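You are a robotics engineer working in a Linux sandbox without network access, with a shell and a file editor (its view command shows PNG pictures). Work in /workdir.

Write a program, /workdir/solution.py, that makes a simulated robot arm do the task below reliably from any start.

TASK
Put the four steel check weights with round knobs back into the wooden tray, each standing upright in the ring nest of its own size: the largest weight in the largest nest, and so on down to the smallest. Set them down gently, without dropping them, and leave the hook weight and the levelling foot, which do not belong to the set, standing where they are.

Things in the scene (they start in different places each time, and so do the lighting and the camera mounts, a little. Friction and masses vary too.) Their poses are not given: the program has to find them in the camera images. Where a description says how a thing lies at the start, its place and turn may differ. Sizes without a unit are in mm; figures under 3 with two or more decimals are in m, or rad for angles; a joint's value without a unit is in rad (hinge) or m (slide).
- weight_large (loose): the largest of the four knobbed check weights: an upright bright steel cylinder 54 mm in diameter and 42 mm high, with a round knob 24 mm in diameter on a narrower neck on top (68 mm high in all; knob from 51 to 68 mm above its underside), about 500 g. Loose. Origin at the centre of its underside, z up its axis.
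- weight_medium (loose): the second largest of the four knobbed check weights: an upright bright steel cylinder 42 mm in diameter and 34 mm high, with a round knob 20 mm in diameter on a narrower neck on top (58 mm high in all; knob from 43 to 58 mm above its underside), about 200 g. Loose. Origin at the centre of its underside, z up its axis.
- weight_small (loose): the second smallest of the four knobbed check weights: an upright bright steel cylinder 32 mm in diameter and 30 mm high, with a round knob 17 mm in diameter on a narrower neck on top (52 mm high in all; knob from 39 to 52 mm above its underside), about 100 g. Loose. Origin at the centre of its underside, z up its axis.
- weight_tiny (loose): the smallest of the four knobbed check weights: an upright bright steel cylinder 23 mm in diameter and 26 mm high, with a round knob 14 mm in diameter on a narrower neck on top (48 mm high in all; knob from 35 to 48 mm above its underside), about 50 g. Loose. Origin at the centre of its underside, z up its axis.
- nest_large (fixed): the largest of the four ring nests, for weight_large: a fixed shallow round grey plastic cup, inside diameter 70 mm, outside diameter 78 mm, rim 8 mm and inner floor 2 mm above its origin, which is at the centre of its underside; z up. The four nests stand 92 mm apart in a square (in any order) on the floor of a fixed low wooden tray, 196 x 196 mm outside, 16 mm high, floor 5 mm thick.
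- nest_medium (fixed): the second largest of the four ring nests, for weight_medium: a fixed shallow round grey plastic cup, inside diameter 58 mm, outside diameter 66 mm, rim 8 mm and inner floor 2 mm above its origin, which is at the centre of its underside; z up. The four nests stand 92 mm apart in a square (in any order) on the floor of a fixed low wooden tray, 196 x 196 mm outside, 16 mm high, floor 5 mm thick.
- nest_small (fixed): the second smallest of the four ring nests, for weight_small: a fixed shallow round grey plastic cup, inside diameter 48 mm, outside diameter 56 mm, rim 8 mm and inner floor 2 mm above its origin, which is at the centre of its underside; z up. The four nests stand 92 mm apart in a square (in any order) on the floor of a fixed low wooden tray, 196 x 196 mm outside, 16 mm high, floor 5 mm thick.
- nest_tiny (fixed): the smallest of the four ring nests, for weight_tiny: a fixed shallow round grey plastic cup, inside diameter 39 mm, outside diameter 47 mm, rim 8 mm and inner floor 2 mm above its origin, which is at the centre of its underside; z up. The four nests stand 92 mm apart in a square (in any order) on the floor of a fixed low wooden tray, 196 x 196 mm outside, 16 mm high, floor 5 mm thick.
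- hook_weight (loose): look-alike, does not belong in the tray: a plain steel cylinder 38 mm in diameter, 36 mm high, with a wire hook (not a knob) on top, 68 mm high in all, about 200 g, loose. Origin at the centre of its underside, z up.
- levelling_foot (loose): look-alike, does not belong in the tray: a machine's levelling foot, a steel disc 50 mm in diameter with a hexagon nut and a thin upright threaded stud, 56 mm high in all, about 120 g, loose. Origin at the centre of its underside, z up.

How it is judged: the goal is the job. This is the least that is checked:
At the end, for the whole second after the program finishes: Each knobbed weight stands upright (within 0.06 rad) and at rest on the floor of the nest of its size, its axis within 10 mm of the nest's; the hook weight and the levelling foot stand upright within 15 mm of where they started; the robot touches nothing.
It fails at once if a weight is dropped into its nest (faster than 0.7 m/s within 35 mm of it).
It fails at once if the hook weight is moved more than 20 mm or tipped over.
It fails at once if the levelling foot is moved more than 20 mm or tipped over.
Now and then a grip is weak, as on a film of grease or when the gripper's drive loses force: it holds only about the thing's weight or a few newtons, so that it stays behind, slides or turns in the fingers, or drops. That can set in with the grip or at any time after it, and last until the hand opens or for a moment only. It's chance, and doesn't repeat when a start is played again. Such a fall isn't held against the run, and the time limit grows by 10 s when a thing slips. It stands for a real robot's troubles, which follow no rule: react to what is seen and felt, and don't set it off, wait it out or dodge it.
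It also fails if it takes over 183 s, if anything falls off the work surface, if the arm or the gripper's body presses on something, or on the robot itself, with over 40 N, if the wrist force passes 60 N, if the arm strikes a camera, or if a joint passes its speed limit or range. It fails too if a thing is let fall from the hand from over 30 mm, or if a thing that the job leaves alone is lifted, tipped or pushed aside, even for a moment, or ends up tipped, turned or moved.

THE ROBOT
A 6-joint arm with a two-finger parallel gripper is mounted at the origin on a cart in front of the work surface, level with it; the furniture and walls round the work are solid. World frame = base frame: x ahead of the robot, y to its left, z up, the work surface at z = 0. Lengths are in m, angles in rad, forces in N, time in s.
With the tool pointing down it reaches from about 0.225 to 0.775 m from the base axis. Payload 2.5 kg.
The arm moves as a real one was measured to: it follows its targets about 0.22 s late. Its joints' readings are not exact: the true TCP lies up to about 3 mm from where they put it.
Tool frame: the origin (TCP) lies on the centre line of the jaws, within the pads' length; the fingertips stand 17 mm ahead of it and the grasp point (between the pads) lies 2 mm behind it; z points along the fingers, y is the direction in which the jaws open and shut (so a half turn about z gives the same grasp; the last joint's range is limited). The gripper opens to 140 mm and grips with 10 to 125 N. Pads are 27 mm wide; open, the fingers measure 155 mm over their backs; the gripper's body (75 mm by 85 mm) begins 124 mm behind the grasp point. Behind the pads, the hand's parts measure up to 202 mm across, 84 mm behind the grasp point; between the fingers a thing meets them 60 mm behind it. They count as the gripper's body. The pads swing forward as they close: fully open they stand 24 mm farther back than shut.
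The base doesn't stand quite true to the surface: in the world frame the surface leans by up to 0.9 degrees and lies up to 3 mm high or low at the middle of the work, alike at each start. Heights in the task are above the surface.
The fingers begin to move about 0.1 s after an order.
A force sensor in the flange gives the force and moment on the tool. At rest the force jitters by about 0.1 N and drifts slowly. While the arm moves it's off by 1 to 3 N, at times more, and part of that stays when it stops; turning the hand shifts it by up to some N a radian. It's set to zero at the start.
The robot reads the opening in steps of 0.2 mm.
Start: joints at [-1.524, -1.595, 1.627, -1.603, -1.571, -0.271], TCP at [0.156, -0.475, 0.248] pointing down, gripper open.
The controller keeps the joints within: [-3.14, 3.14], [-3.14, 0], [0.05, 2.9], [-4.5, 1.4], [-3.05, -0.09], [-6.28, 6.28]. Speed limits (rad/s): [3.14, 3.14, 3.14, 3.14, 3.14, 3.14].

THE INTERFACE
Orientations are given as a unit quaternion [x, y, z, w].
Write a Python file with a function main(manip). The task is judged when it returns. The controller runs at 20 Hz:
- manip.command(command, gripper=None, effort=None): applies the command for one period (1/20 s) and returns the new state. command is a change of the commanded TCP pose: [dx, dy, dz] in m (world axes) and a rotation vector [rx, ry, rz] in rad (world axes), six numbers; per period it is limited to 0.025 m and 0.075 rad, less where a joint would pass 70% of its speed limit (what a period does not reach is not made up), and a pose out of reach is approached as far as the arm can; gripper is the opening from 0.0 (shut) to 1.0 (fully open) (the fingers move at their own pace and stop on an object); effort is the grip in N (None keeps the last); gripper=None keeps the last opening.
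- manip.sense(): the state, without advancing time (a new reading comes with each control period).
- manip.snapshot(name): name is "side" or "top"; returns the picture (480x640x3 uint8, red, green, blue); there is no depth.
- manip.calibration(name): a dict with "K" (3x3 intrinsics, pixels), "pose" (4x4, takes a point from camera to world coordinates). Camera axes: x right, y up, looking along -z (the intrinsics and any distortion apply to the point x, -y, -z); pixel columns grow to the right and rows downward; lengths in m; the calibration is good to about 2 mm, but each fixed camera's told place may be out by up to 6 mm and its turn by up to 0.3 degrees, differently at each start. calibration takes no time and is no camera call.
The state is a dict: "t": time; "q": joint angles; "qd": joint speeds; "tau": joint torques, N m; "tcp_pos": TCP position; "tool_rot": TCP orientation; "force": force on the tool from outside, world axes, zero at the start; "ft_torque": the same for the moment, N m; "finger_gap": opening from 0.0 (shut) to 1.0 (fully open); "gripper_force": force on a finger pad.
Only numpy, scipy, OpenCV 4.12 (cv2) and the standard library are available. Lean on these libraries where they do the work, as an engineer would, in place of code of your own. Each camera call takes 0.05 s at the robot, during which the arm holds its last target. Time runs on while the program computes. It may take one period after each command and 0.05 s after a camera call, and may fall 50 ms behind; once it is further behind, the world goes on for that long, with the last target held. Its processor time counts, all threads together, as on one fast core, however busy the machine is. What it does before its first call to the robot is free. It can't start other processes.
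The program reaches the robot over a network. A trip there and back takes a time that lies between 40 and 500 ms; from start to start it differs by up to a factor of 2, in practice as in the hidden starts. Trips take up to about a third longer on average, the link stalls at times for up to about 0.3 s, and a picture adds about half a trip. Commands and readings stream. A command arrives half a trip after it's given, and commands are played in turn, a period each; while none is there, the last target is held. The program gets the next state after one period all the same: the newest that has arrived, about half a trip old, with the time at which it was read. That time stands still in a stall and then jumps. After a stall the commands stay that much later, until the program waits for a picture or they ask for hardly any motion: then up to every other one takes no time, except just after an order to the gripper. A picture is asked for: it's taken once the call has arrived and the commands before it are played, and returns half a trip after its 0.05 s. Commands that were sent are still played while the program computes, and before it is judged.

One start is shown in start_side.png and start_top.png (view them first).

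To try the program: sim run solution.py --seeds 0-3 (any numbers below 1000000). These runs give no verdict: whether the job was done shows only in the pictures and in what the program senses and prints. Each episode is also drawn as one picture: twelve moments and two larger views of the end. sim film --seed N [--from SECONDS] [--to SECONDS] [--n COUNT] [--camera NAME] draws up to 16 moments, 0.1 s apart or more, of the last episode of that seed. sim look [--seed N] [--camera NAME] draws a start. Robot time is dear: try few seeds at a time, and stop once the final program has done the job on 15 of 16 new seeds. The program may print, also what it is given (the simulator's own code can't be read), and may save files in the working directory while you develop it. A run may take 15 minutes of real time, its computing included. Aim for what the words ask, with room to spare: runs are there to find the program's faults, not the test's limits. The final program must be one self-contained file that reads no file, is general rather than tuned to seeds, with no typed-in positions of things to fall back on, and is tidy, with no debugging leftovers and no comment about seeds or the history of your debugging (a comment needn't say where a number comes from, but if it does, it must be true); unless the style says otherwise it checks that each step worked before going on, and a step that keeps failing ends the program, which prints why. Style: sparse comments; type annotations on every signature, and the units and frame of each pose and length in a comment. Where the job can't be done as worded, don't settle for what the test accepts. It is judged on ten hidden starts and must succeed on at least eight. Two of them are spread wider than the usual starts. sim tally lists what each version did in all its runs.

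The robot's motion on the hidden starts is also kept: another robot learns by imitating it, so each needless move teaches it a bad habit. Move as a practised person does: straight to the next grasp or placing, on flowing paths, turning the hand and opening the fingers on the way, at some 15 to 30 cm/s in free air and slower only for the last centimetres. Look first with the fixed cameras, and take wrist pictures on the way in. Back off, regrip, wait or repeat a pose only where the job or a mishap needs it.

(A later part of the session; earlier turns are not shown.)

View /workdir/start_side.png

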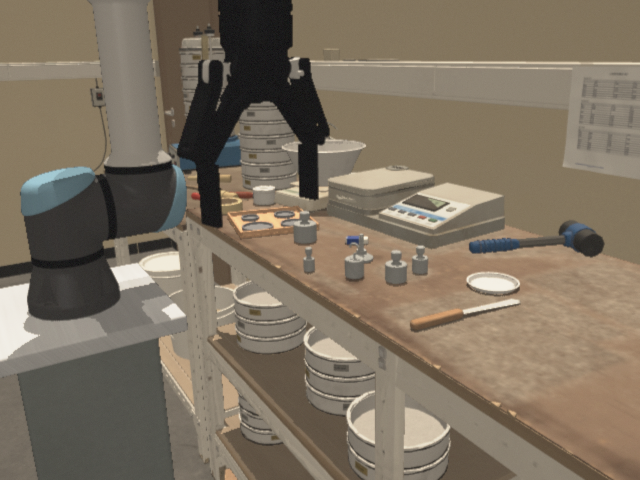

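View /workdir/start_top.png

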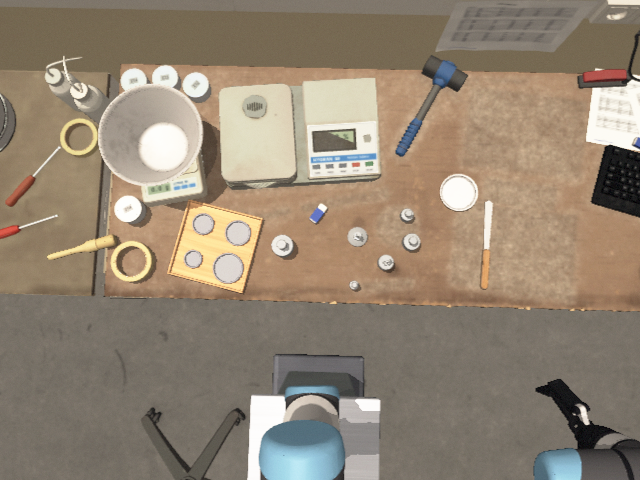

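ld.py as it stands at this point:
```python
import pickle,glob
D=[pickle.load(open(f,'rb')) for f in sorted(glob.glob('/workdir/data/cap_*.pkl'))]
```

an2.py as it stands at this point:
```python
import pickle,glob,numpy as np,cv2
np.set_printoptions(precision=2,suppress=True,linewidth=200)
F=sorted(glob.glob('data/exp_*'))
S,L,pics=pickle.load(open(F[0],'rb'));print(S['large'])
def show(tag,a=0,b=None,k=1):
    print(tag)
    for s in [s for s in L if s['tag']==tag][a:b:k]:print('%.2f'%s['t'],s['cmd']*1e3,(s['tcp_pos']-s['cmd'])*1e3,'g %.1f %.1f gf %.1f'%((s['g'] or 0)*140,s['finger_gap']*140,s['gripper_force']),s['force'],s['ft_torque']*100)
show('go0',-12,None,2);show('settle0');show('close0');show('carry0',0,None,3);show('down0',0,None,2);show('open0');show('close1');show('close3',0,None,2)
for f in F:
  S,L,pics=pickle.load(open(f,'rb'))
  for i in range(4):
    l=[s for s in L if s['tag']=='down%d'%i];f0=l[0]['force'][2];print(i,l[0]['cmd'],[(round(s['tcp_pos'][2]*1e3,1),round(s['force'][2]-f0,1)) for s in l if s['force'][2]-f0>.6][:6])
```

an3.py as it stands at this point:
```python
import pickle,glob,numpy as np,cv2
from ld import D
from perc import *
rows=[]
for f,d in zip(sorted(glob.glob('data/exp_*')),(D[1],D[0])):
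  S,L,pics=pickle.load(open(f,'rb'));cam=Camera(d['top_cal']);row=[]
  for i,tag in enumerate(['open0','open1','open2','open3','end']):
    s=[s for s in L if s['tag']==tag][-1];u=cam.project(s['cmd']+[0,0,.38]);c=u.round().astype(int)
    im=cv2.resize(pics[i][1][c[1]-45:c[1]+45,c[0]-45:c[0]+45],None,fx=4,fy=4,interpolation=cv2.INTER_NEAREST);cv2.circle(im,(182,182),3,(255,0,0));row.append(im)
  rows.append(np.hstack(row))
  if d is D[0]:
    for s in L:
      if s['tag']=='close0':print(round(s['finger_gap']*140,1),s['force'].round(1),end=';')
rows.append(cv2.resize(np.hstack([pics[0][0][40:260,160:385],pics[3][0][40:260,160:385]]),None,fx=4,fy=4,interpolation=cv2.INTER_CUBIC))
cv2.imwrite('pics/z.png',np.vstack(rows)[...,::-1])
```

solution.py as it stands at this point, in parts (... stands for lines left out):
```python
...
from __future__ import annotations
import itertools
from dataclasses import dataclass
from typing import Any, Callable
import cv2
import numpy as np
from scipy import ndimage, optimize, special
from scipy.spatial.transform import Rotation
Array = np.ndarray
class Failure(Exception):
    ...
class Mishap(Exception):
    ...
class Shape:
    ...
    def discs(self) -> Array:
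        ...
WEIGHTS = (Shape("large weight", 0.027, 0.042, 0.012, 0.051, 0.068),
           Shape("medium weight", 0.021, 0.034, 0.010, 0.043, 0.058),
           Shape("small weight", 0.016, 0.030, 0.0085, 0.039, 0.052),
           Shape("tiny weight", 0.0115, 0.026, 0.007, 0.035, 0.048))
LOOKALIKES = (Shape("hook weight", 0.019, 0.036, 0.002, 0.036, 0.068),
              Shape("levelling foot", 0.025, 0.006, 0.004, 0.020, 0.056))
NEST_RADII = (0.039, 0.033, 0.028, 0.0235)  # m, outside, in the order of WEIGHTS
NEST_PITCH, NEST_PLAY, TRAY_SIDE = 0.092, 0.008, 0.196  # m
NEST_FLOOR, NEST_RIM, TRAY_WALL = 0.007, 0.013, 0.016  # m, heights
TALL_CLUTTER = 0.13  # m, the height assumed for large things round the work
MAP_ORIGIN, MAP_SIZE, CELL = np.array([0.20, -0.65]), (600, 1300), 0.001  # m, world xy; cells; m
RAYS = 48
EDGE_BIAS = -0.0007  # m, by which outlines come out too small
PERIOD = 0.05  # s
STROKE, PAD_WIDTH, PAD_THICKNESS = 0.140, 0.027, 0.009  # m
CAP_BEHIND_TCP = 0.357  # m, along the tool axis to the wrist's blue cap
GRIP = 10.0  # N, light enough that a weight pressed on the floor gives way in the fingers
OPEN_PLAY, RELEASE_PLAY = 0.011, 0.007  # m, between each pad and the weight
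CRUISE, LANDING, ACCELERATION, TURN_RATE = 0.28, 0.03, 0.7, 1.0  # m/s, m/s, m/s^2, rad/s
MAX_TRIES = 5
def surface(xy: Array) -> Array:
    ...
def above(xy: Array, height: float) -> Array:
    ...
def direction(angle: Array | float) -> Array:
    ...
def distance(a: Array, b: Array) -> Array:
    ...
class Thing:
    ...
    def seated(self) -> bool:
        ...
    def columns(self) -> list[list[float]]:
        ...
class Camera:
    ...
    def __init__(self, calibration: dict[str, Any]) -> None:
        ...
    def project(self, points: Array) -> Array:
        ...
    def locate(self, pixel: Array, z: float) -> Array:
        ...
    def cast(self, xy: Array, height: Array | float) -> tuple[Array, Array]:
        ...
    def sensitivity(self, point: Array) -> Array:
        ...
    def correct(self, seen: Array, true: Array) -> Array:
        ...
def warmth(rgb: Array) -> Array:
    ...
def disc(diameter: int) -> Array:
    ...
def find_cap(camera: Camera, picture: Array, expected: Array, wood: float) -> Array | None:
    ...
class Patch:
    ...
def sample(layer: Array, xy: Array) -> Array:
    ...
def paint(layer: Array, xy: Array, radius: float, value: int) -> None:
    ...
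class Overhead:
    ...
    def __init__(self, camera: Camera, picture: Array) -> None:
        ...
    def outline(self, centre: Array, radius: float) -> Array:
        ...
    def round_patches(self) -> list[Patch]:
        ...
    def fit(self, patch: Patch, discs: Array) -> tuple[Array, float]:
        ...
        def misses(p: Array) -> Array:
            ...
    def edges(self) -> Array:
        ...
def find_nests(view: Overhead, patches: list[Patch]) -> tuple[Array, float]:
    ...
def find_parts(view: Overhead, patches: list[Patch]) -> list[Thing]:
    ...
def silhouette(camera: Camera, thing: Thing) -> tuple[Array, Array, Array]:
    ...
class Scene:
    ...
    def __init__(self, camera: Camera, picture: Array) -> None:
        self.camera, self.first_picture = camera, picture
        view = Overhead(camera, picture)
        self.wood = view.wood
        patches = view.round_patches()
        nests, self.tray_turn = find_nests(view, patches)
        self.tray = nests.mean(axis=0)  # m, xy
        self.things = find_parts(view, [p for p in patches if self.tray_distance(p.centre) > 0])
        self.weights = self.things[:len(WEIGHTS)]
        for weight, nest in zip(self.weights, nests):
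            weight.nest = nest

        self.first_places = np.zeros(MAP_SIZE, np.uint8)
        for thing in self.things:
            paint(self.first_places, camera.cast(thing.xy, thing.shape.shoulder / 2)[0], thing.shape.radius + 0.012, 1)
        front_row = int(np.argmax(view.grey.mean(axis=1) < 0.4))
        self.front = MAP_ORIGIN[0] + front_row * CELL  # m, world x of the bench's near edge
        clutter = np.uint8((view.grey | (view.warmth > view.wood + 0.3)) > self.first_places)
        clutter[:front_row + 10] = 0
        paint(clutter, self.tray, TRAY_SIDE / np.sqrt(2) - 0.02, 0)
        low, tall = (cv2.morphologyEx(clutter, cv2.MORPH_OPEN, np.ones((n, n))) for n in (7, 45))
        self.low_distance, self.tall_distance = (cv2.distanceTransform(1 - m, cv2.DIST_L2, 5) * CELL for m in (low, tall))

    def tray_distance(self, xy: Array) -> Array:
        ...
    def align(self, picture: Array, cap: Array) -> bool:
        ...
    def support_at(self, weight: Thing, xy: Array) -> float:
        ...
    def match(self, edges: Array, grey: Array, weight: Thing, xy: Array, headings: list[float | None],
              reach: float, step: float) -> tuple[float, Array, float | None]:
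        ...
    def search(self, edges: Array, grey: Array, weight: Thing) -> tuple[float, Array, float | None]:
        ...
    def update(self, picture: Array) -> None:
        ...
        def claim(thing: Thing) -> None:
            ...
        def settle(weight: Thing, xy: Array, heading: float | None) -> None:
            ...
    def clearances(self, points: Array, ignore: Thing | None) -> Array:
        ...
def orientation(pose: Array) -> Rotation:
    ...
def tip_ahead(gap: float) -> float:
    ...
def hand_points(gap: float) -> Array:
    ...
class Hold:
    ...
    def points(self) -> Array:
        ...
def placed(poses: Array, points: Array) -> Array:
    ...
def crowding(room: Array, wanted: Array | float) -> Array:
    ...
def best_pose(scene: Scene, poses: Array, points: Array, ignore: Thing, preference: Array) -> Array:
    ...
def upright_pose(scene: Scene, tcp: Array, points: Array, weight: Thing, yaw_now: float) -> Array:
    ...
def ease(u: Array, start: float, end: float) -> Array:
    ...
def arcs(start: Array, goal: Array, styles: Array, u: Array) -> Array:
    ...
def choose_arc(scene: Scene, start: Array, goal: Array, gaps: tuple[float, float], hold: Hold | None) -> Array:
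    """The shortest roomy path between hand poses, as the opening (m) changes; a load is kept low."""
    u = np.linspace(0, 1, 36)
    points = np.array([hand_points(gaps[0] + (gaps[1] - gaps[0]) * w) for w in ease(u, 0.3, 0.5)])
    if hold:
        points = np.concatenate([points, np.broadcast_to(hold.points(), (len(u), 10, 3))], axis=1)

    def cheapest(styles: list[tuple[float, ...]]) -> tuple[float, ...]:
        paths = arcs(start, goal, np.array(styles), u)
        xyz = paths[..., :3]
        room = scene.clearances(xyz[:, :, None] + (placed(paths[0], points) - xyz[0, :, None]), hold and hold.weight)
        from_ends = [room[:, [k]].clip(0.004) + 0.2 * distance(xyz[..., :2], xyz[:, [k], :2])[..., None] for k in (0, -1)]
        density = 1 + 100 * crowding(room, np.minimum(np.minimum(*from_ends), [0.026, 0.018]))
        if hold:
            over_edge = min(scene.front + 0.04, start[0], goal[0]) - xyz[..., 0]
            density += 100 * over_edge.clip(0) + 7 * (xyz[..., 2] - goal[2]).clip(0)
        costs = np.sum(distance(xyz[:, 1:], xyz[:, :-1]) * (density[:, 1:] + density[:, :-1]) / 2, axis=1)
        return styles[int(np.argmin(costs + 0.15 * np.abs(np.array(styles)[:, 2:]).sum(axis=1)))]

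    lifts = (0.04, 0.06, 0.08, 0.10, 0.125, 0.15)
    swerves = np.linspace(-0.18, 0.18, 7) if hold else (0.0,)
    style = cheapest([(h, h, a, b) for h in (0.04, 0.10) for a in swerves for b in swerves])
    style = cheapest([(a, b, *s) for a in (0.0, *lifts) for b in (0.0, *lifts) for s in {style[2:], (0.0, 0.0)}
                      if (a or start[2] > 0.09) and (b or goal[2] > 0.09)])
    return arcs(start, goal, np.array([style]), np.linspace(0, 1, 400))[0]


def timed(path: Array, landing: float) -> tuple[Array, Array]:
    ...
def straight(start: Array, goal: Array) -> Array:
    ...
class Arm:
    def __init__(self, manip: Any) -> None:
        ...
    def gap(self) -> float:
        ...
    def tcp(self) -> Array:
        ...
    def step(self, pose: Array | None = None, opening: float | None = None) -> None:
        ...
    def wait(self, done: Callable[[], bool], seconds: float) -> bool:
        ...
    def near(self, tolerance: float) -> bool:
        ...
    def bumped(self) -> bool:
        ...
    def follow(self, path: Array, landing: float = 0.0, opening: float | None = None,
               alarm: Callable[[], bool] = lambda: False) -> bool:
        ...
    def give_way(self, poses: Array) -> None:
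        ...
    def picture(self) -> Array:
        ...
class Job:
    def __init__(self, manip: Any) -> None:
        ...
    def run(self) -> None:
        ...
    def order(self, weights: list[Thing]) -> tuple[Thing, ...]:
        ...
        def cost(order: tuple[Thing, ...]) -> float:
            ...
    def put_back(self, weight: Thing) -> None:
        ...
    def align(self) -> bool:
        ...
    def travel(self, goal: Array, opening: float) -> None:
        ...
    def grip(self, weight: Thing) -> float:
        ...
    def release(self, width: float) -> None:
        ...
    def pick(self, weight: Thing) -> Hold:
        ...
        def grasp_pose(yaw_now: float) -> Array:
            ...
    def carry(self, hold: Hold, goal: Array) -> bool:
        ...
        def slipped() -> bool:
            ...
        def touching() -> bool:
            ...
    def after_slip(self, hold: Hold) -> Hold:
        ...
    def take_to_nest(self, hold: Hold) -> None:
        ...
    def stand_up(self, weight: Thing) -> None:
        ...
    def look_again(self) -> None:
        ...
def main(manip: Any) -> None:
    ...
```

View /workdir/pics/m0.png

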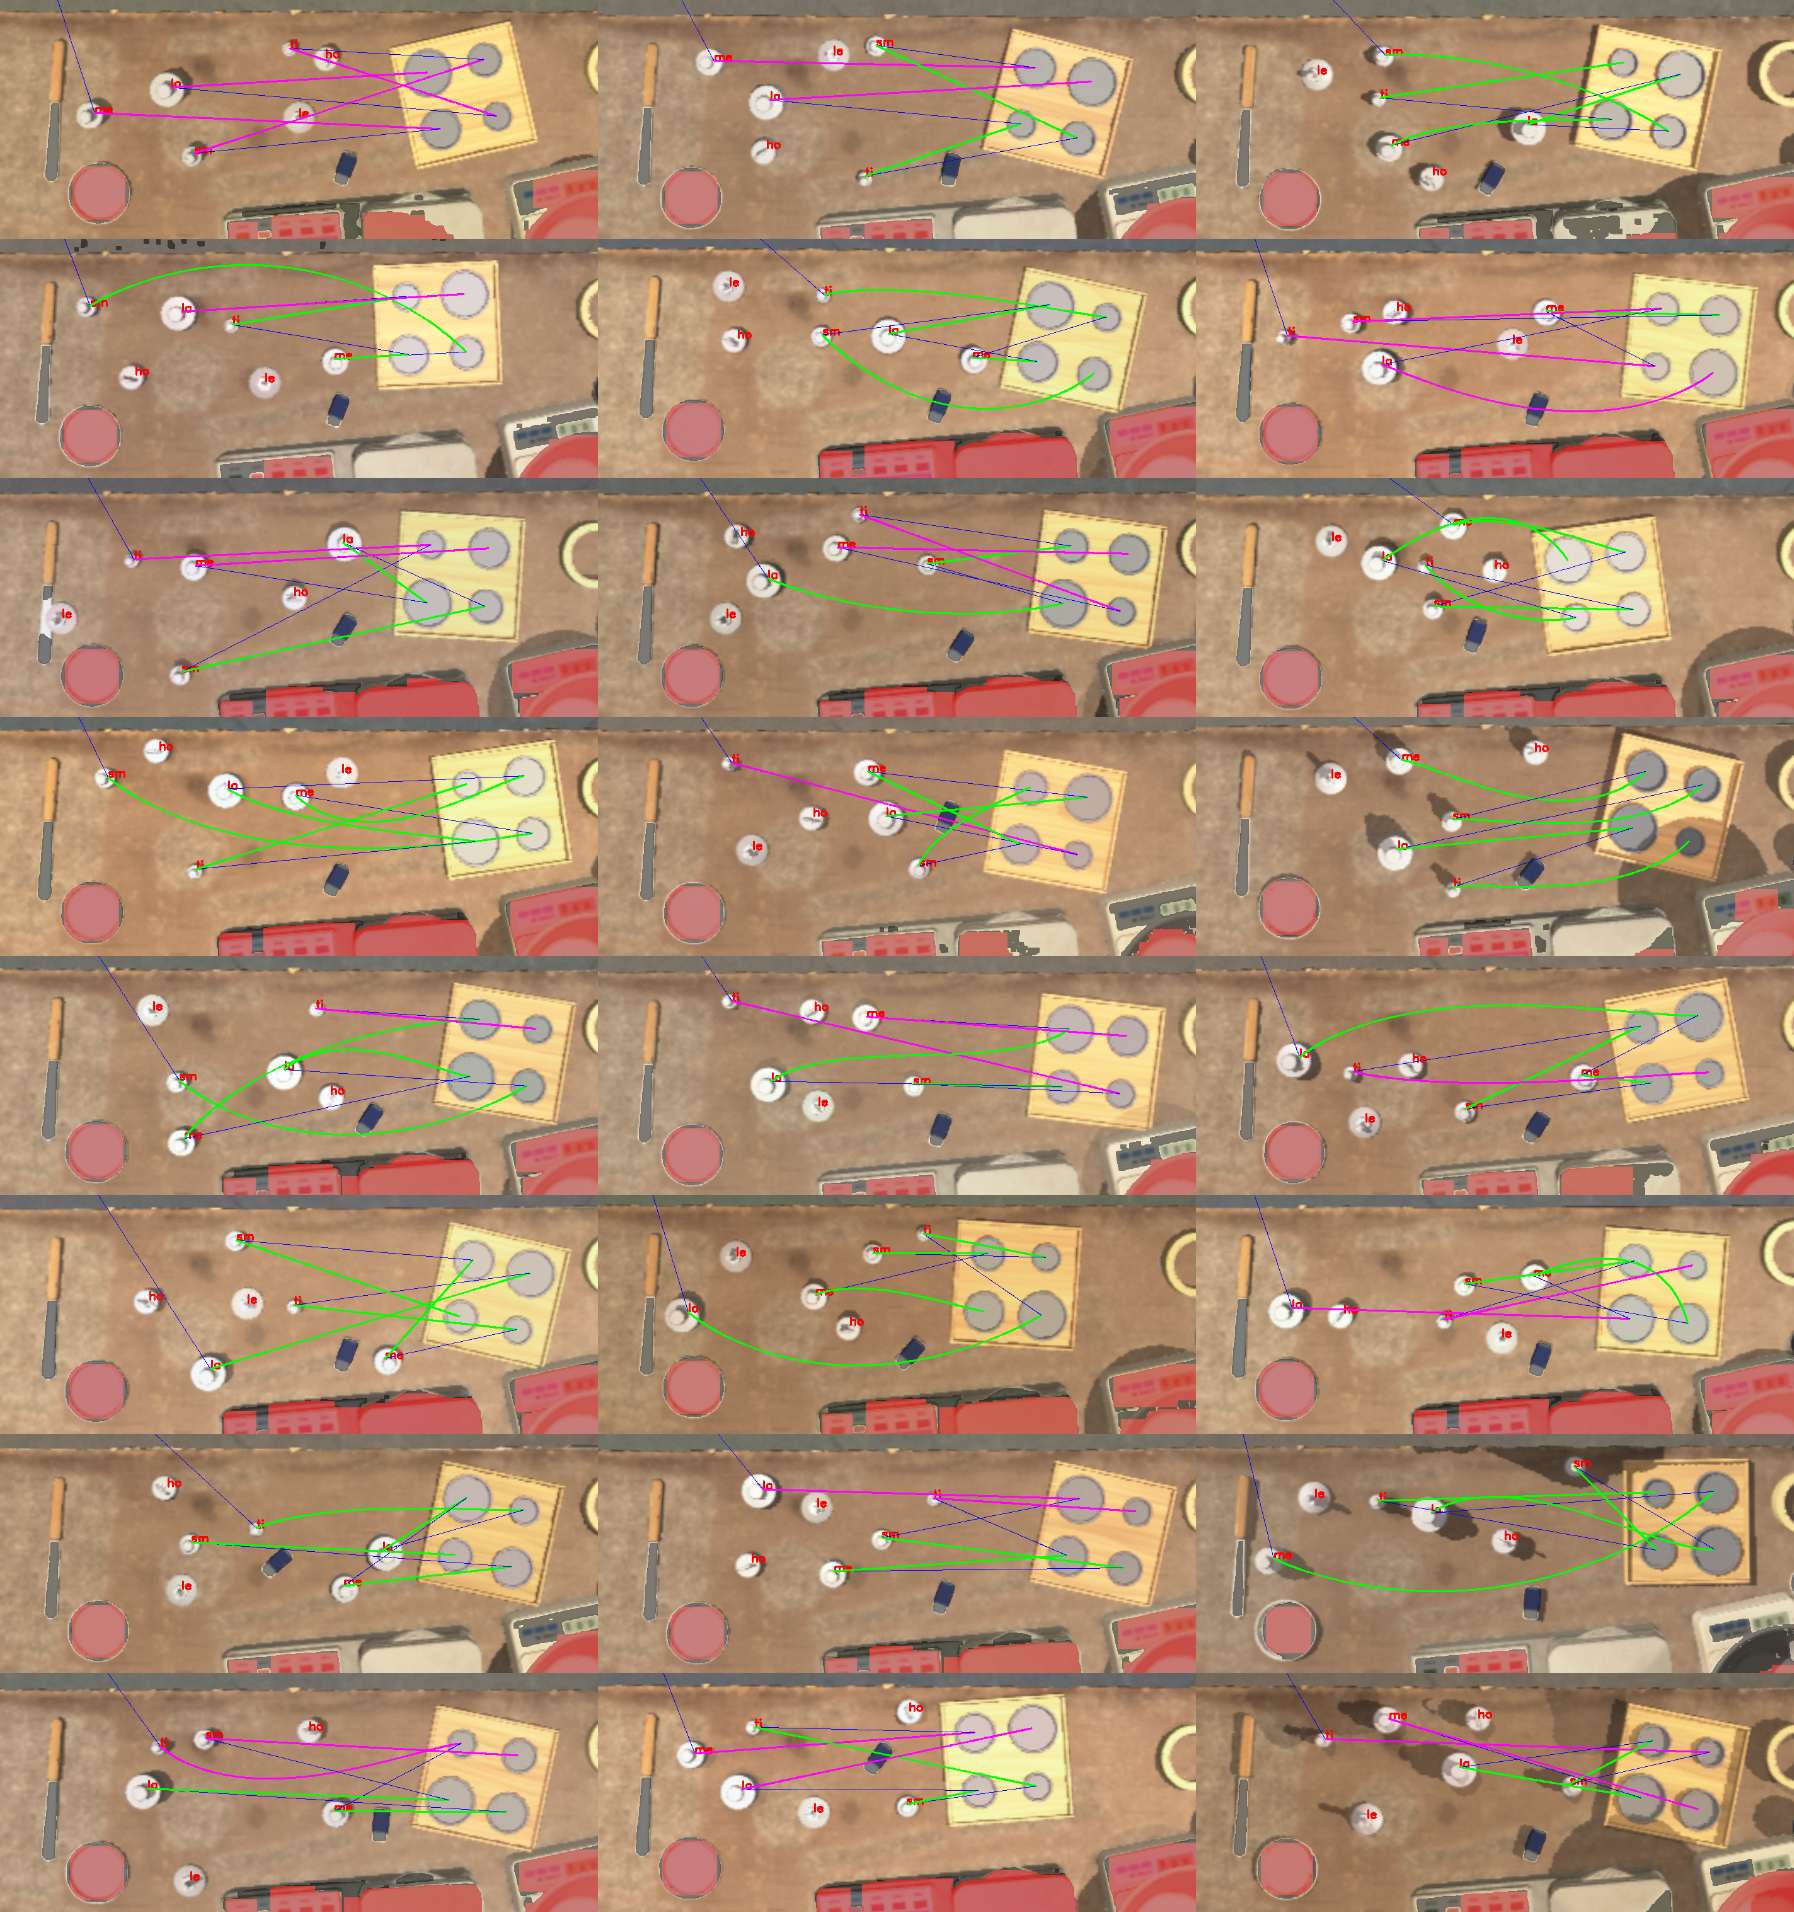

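```bash
cd /workdir; python3 - <<'E'
s=open('solution.py').read()
s=s.replace("""        front_row = int(np.argmax(view.grey.mean(axis=1) < 0.4))
""","""        redness = cv2.blur(np.log((view.rgb[..., 0] + 4) / (view.rgb[..., 1] + 4)), (5, 5))
        rows = np.median(redness, axis=1)
        front_row = int(np.argmax(rows[10:] - rows[:-10])) + 5
""")
s=s.replace("""        clutter = np.uint8((view.grey | (view.warmth > view.wood + 0.3)) > self.first_places)
""","""        not_bench = (redness < np.percentile(redness[::4, ::4], 80) - 0.16) | (view.warmth > view.wood + 0.3)
        clutter = np.uint8(not_bench > self.first_places)
""")
s=s.replace("[0.026, 0.018]","[0.026, 0.014]").replace("lifts = (0.04, 0.06, 0.08, 0.10, 0.125, 0.15)","lifts = (0.045, 0.06, 0.08, 0.10, 0.125, 0.15)").replace("np.linspace(-0.18, 0.18, 7)","np.linspace(-0.12, 0.12, 7)").replace("for h in (0.04, 0.10)","for h in (0.045, 0.10)")
open('solution.py','w').write(s)
E
python3 t2.py | cut -c1-170; cat > t3.py <<'E'
from ld import *;from solution import *;import time
np.set_printoptions(precision=4,suppress=True,linewidth=200)
ims=[]
def test(sc,pic):
    m=sc.match;se=sc.search
    def search(*a):
        r=se(*a);print('   search',a[2].shape.name,r);return r
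    def match(e,g,w,xy,h,reach,step):
        r=m(e,g,w,xy,h,reach,step)
        if reach==.008:print('   near',w.shape.name,round(r[0],2),(r[1]-w.nest)*1e3)
        return r
    sc.search=search;sc.match=match
    t=time.process_time()
    try:sc.update(pic)
    except Mishap as e:print(e)
    print(time.process_time()-t)
    v=cv2.resize(Overhead(sc.camera,pic).rgb.astype(np.uint8),None,fx=2,fy=2)
    for w in sc.weights:
        for p in silhouette(sc.camera,w)[0]:cv2.circle(v,tuple(np.int32((p-MAP_ORIGIN)[::-1]*2000+.5).tolist()),1,(255,0,0),-1)
    ims.append(v[380:950,500:2100])
if __name__=='__main__':
  for f,d in zip(sorted(glob.glob('data/exp_*')),(D[1],D[0])):
    S,L,pics=pickle.load(open(f,'rb'));sc=Scene(Camera(d['top_cal']),d['top'])
    for w in sc.weights:w.xy=w.nest.copy()
    test(sc,pics[-1][1])
  S,L,first,caps,side,cal=pickle.load(open(glob.glob('data/e2_*')[0],'rb'))
  test(Scene(Camera(cal),first),caps[-1][0])
  cv2.imwrite('pics/z.png',np.vstack(ims)[...,::-1])
E
python3 t3.py
```

View /workdir/pics/m0.png

View /workdir/pics/z.png

```text
0 0.37 0.01 21.6 0.378 m e 9 g46/15 c17 h 90 y  0,  0 | s e 6 g63/14 c21 h 85 y  0,  0 | t e 4 g17/14 c14 h113 y 45, 45 | l e 4 g129/17 c17 h113 y 45, 45
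1 0.29 0.01 19.6 0.386 m e 8 g41/15 c17 h 89 y  0,  0 | s e 5 g19/14 c21 h 62 y-45,-45 | t e 5 g81/13 c49 h 62 y-45,-45 | l e 4 g26/17 c18 h 99 y-45,-45
2 0.34 0.01 19.1 0.387 s e 8 g45/14 c22 h 62 y  0,  0 | l e 4 g75/17 c36 h 62 y  0,  0 | m e 4 g22/15 c23 h 62 y  0,  0 | t e 4 g48/14 c42 h 61 y  0,  0
3 0.31 0.01 18.6 0.382 s e 9 g51/14 c20 h 94 y  0,  0 | m e 4 g48/15 c46 h 62 y  0,  0 | t e 5 g22/14 c33 h 61 y  0,  0 | l e 5 g62/17 c28 h 93 y  0,  0
4 0.30 0.01 18.1 0.377 t e 8 g37/14 c23 h 62 y  0,  0 | m e 5 g47/ 7 c48 h 62 y -7, -7 | l e 5 g40/17 c36 h 62 y -7, -7 | s e 5 g47/14 c19 h 94 y -7, -7
5 0.26 0.01 21.6 0.381 t e 9 g57/14 c17 h 90 y  0,  0 | m e 5 g19/15 c21 h 62 y -7, -7 | s e 5 g16/14 c19 h109 y  7,  7 | l e 5 g49/17 c16 h 86 y  7,  7
6 0.22 0.01 19.9 0.382 t e 8 g45/14 c14 h 98 y  0,  0 | s e 5 g110/14 c43 h 63 y  0,  0 | l e 4 g47/17 c34 h 62 y  0,  0 | m e 5 g70/15 c17 h 77 y  0,  0
7 0.26 0.01 19.9 0.384 l e 8 g27/17 c23 h 62 y  0,  0 | s e 4 g57/14 c45 h 62 y  0,  0 | t e 3 g17/14 c20 h114 y  0,  0 | m e 5 g62/15 c25 h 94 y  0,  0
8 0.22 0.01 18.1 0.389 m e 8 g38/15 c29 h 61 y  0,  0 | s e 4 g42/14 c27 h 62 y  0,  0 | t e 3 g19/14 c21 h 62 y 52, 52 | l e 6 g45/17 c16 h 61 y 52, 52
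9 0.27 0.01 21.4 0.381 s e 9 g34/14 c16 h 75 y  0,  0 | m e 5 g19/15 c19 h 62 y-14,-14 | l e 5 g47/17 c23 h 62 y-14,-14 | t e 4 g124/14 c29 h 62 y-14,-14
10 0.25 0.01 18.1 0.382 t e 8 g75/14 c23 h 95 y  0,  0 | l e 4 g37/17 c28 h 62 y  0,  0 | m e 5 g46/15 c46 h 62 y  0,  0 | s e 4 g73/14 c26 h 62 y  0,  0
11 0.37 0.02 19.7 0.374 m e 9 g47/15 c25 h 61 y  0,  0 | s e 4 g33/14 c20 h 62 y  0,  0 | l e 5 g50/17 c30 h 62 y  0,  0 | t e 4 g177/14 c20 h 63 y  0,  0
12 0.29 0.01 20.8 0.383 s e 8 g60/14 c23 h 96 y  0,  0 | l e 5 g17/17 c22 h 62 y  0,  0 | m e 4 g141/15 c23 h 62 y  0,  0 | t e 5 g87/14 c16 h 94 y  0,  0
13 0.25 0.01 20.4 0.386 t e 8 g48/14 c18 h 90 y  0,  0 | s e 4 g60/14 c54 h 63 y  0,  0 | l e 5 g19/17 c14 h 62 y 14, 14 | m e 4 g21/15 c22 h113 y 14, 14
14 0.32 0.01 19.6 0.380 l e 9 g27/17 c19 h 62 y  0,  0 | m e 4 g101/11 c63 h 63 y  0,  0 | s e 4 g47/14 c38 h 62 y  0,  0 | t e 5 g41/14 c16 h105 y  0,  0
15 0.23 0.01 19.4 0.381 l e 7 g63/17 c21 h 62 y  0,  0 | t e 5 g17/14 c28 h 63 y  0,  0 | m e 5 g128/ 8 c32 h 62 y  7,  7 | s e 6 g65/14 c40 h 62 y  7,  7
16 0.23 0.01 17.6 0.376 l e 9 g55/ 9 c22 h 95 y  0,  0 | t e 4 g34/14 c45 h 62 y  0,  0 | s e 5 g54/14 c55 h 61 y  0,  0 | m e 4 g18/15 c23 h 62 y  0,  0
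17 0.29 0.01 18.8 0.379 l e 9 g16/17 c18 h109 y  0,  0 | m e 5 g51/15 c16 h 63 y  0,  0 | s e 4 g31/14 c31 h 62 y  0,  0 | t e 4 g35/14 c16 h 85 y  0,  0
18 0.33 0.01 18.6 0.384 t e 8 g56/14 c27 h 62 y  0,  0 | l e 5 g24/11 c29 h 62 y  0,  0 | m e 4 g145/15 c59 h 63 y  0,  0 | s e 5 g37/14 c35 h 62 y  0,  0
19 0.32 0.01 19.6 0.385 l e 8 g17/17 c17 h 89 y  7,  7 | s e 3 g33/14 c41 h 63 y  7,  7 | m e 5 g47/15 c43 h 62 y  7,  7 | t e 5 g98/14 c17 h114 y  7,  7
20 0.36 0.01 20.9 0.380 m e10 g58/15 c22 h 95 y  0,  0 | l e 5 g25/17 c15 h 62 y  0,  0 | s e 4 g87/14 c40 h 62 y  0,  0 | t e 5 g45/14 c34 h 61 y  0,  0
21 0.26 0.01 20.9 0.386 t e 7 g24/14 c22 h 95 y  0,  0 | m e 5 g87/15 c77 h 63 y  0,  0 | l e 5 g63/17 c33 h 62 y  0,  0 | s e 5 g78/14 c20 h 95 y  0,  0
22 0.24 0.01 19.1 0.381 m e 9 g27/15 c12 h 94 y  0,  0 | t e 4 g58/14 c24 h 62 y  0,  0 | s e 5 g59/14 c55 h 62 y  0,  0 | l e 5 g45/17 c18 h 98 y  0,  0
23 0.32 0.01 19.5 0.384 t e 8 g51/14 c16 h 89 y  0,  0 | s e 5 g81/14 c53 h 62 y  0,  0 | l e 4 g46/17 c36 h 62 y  0,  0 | m e 4 g52/15 c14 h118 y  0,  0
   near large weight 0.51 [ 2. -3.]
   near medium weight 0.52 [ 6. -2.]
   near small weight 0.47 [ 4. -1.]
   near tiny weight 0.37 [ 3. -1.]
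   search large weight (0.5108831512873285, array([0.492, 0.28 ]), None)
   search medium weight (0.5185406012283095, array([0.472, 0.192]), None)
   search small weight (0.47519780054206706, array([0.584, 0.259]), None)
   search tiny weight (0.40077309281510765, array([ 0.412, -0.06 ]), np.float64(4.71238898038469))
1.187719763
   near large weight 0.57 [3. 8.]
   near medium weight 0.52 [1. 2.]
   near small weight 0.47 [2. 1.]
   near tiny weight 0.43 [1. 4.]
   search medium weight (0.5114158055493478, array([0.566, 0.2  ]), None)
   search small weight (0.5062434232251501, array([0.457, 0.269]), None)
   search tiny weight (0.4133587681286384, array([0.546, 0.294]), None)
0.8993010409999997
   near large weight -0.77 [  71.8587 -233.7961]
   near medium weight -0.94 [  46.1845 -352.9435]
   near small weight -0.9 [-122.4049 -440.7151]
   near tiny weight -0.94 [  62.9348 -379.4379]
   search large weight (0.7605725948248881, array([0.542, 0.064]), None)
   search medium weight (0.4568139896346896, array([0.493, 0.204]), np.float64(1.832595714594046))
   search small weight (0.7470928422079514, array([ 0.447, -0.166]), None)
   search tiny weight (0.7284971160258245, array([ 0.519, -0.124]), np.float64(1.4707963267948965))
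1.1818459949999998
```

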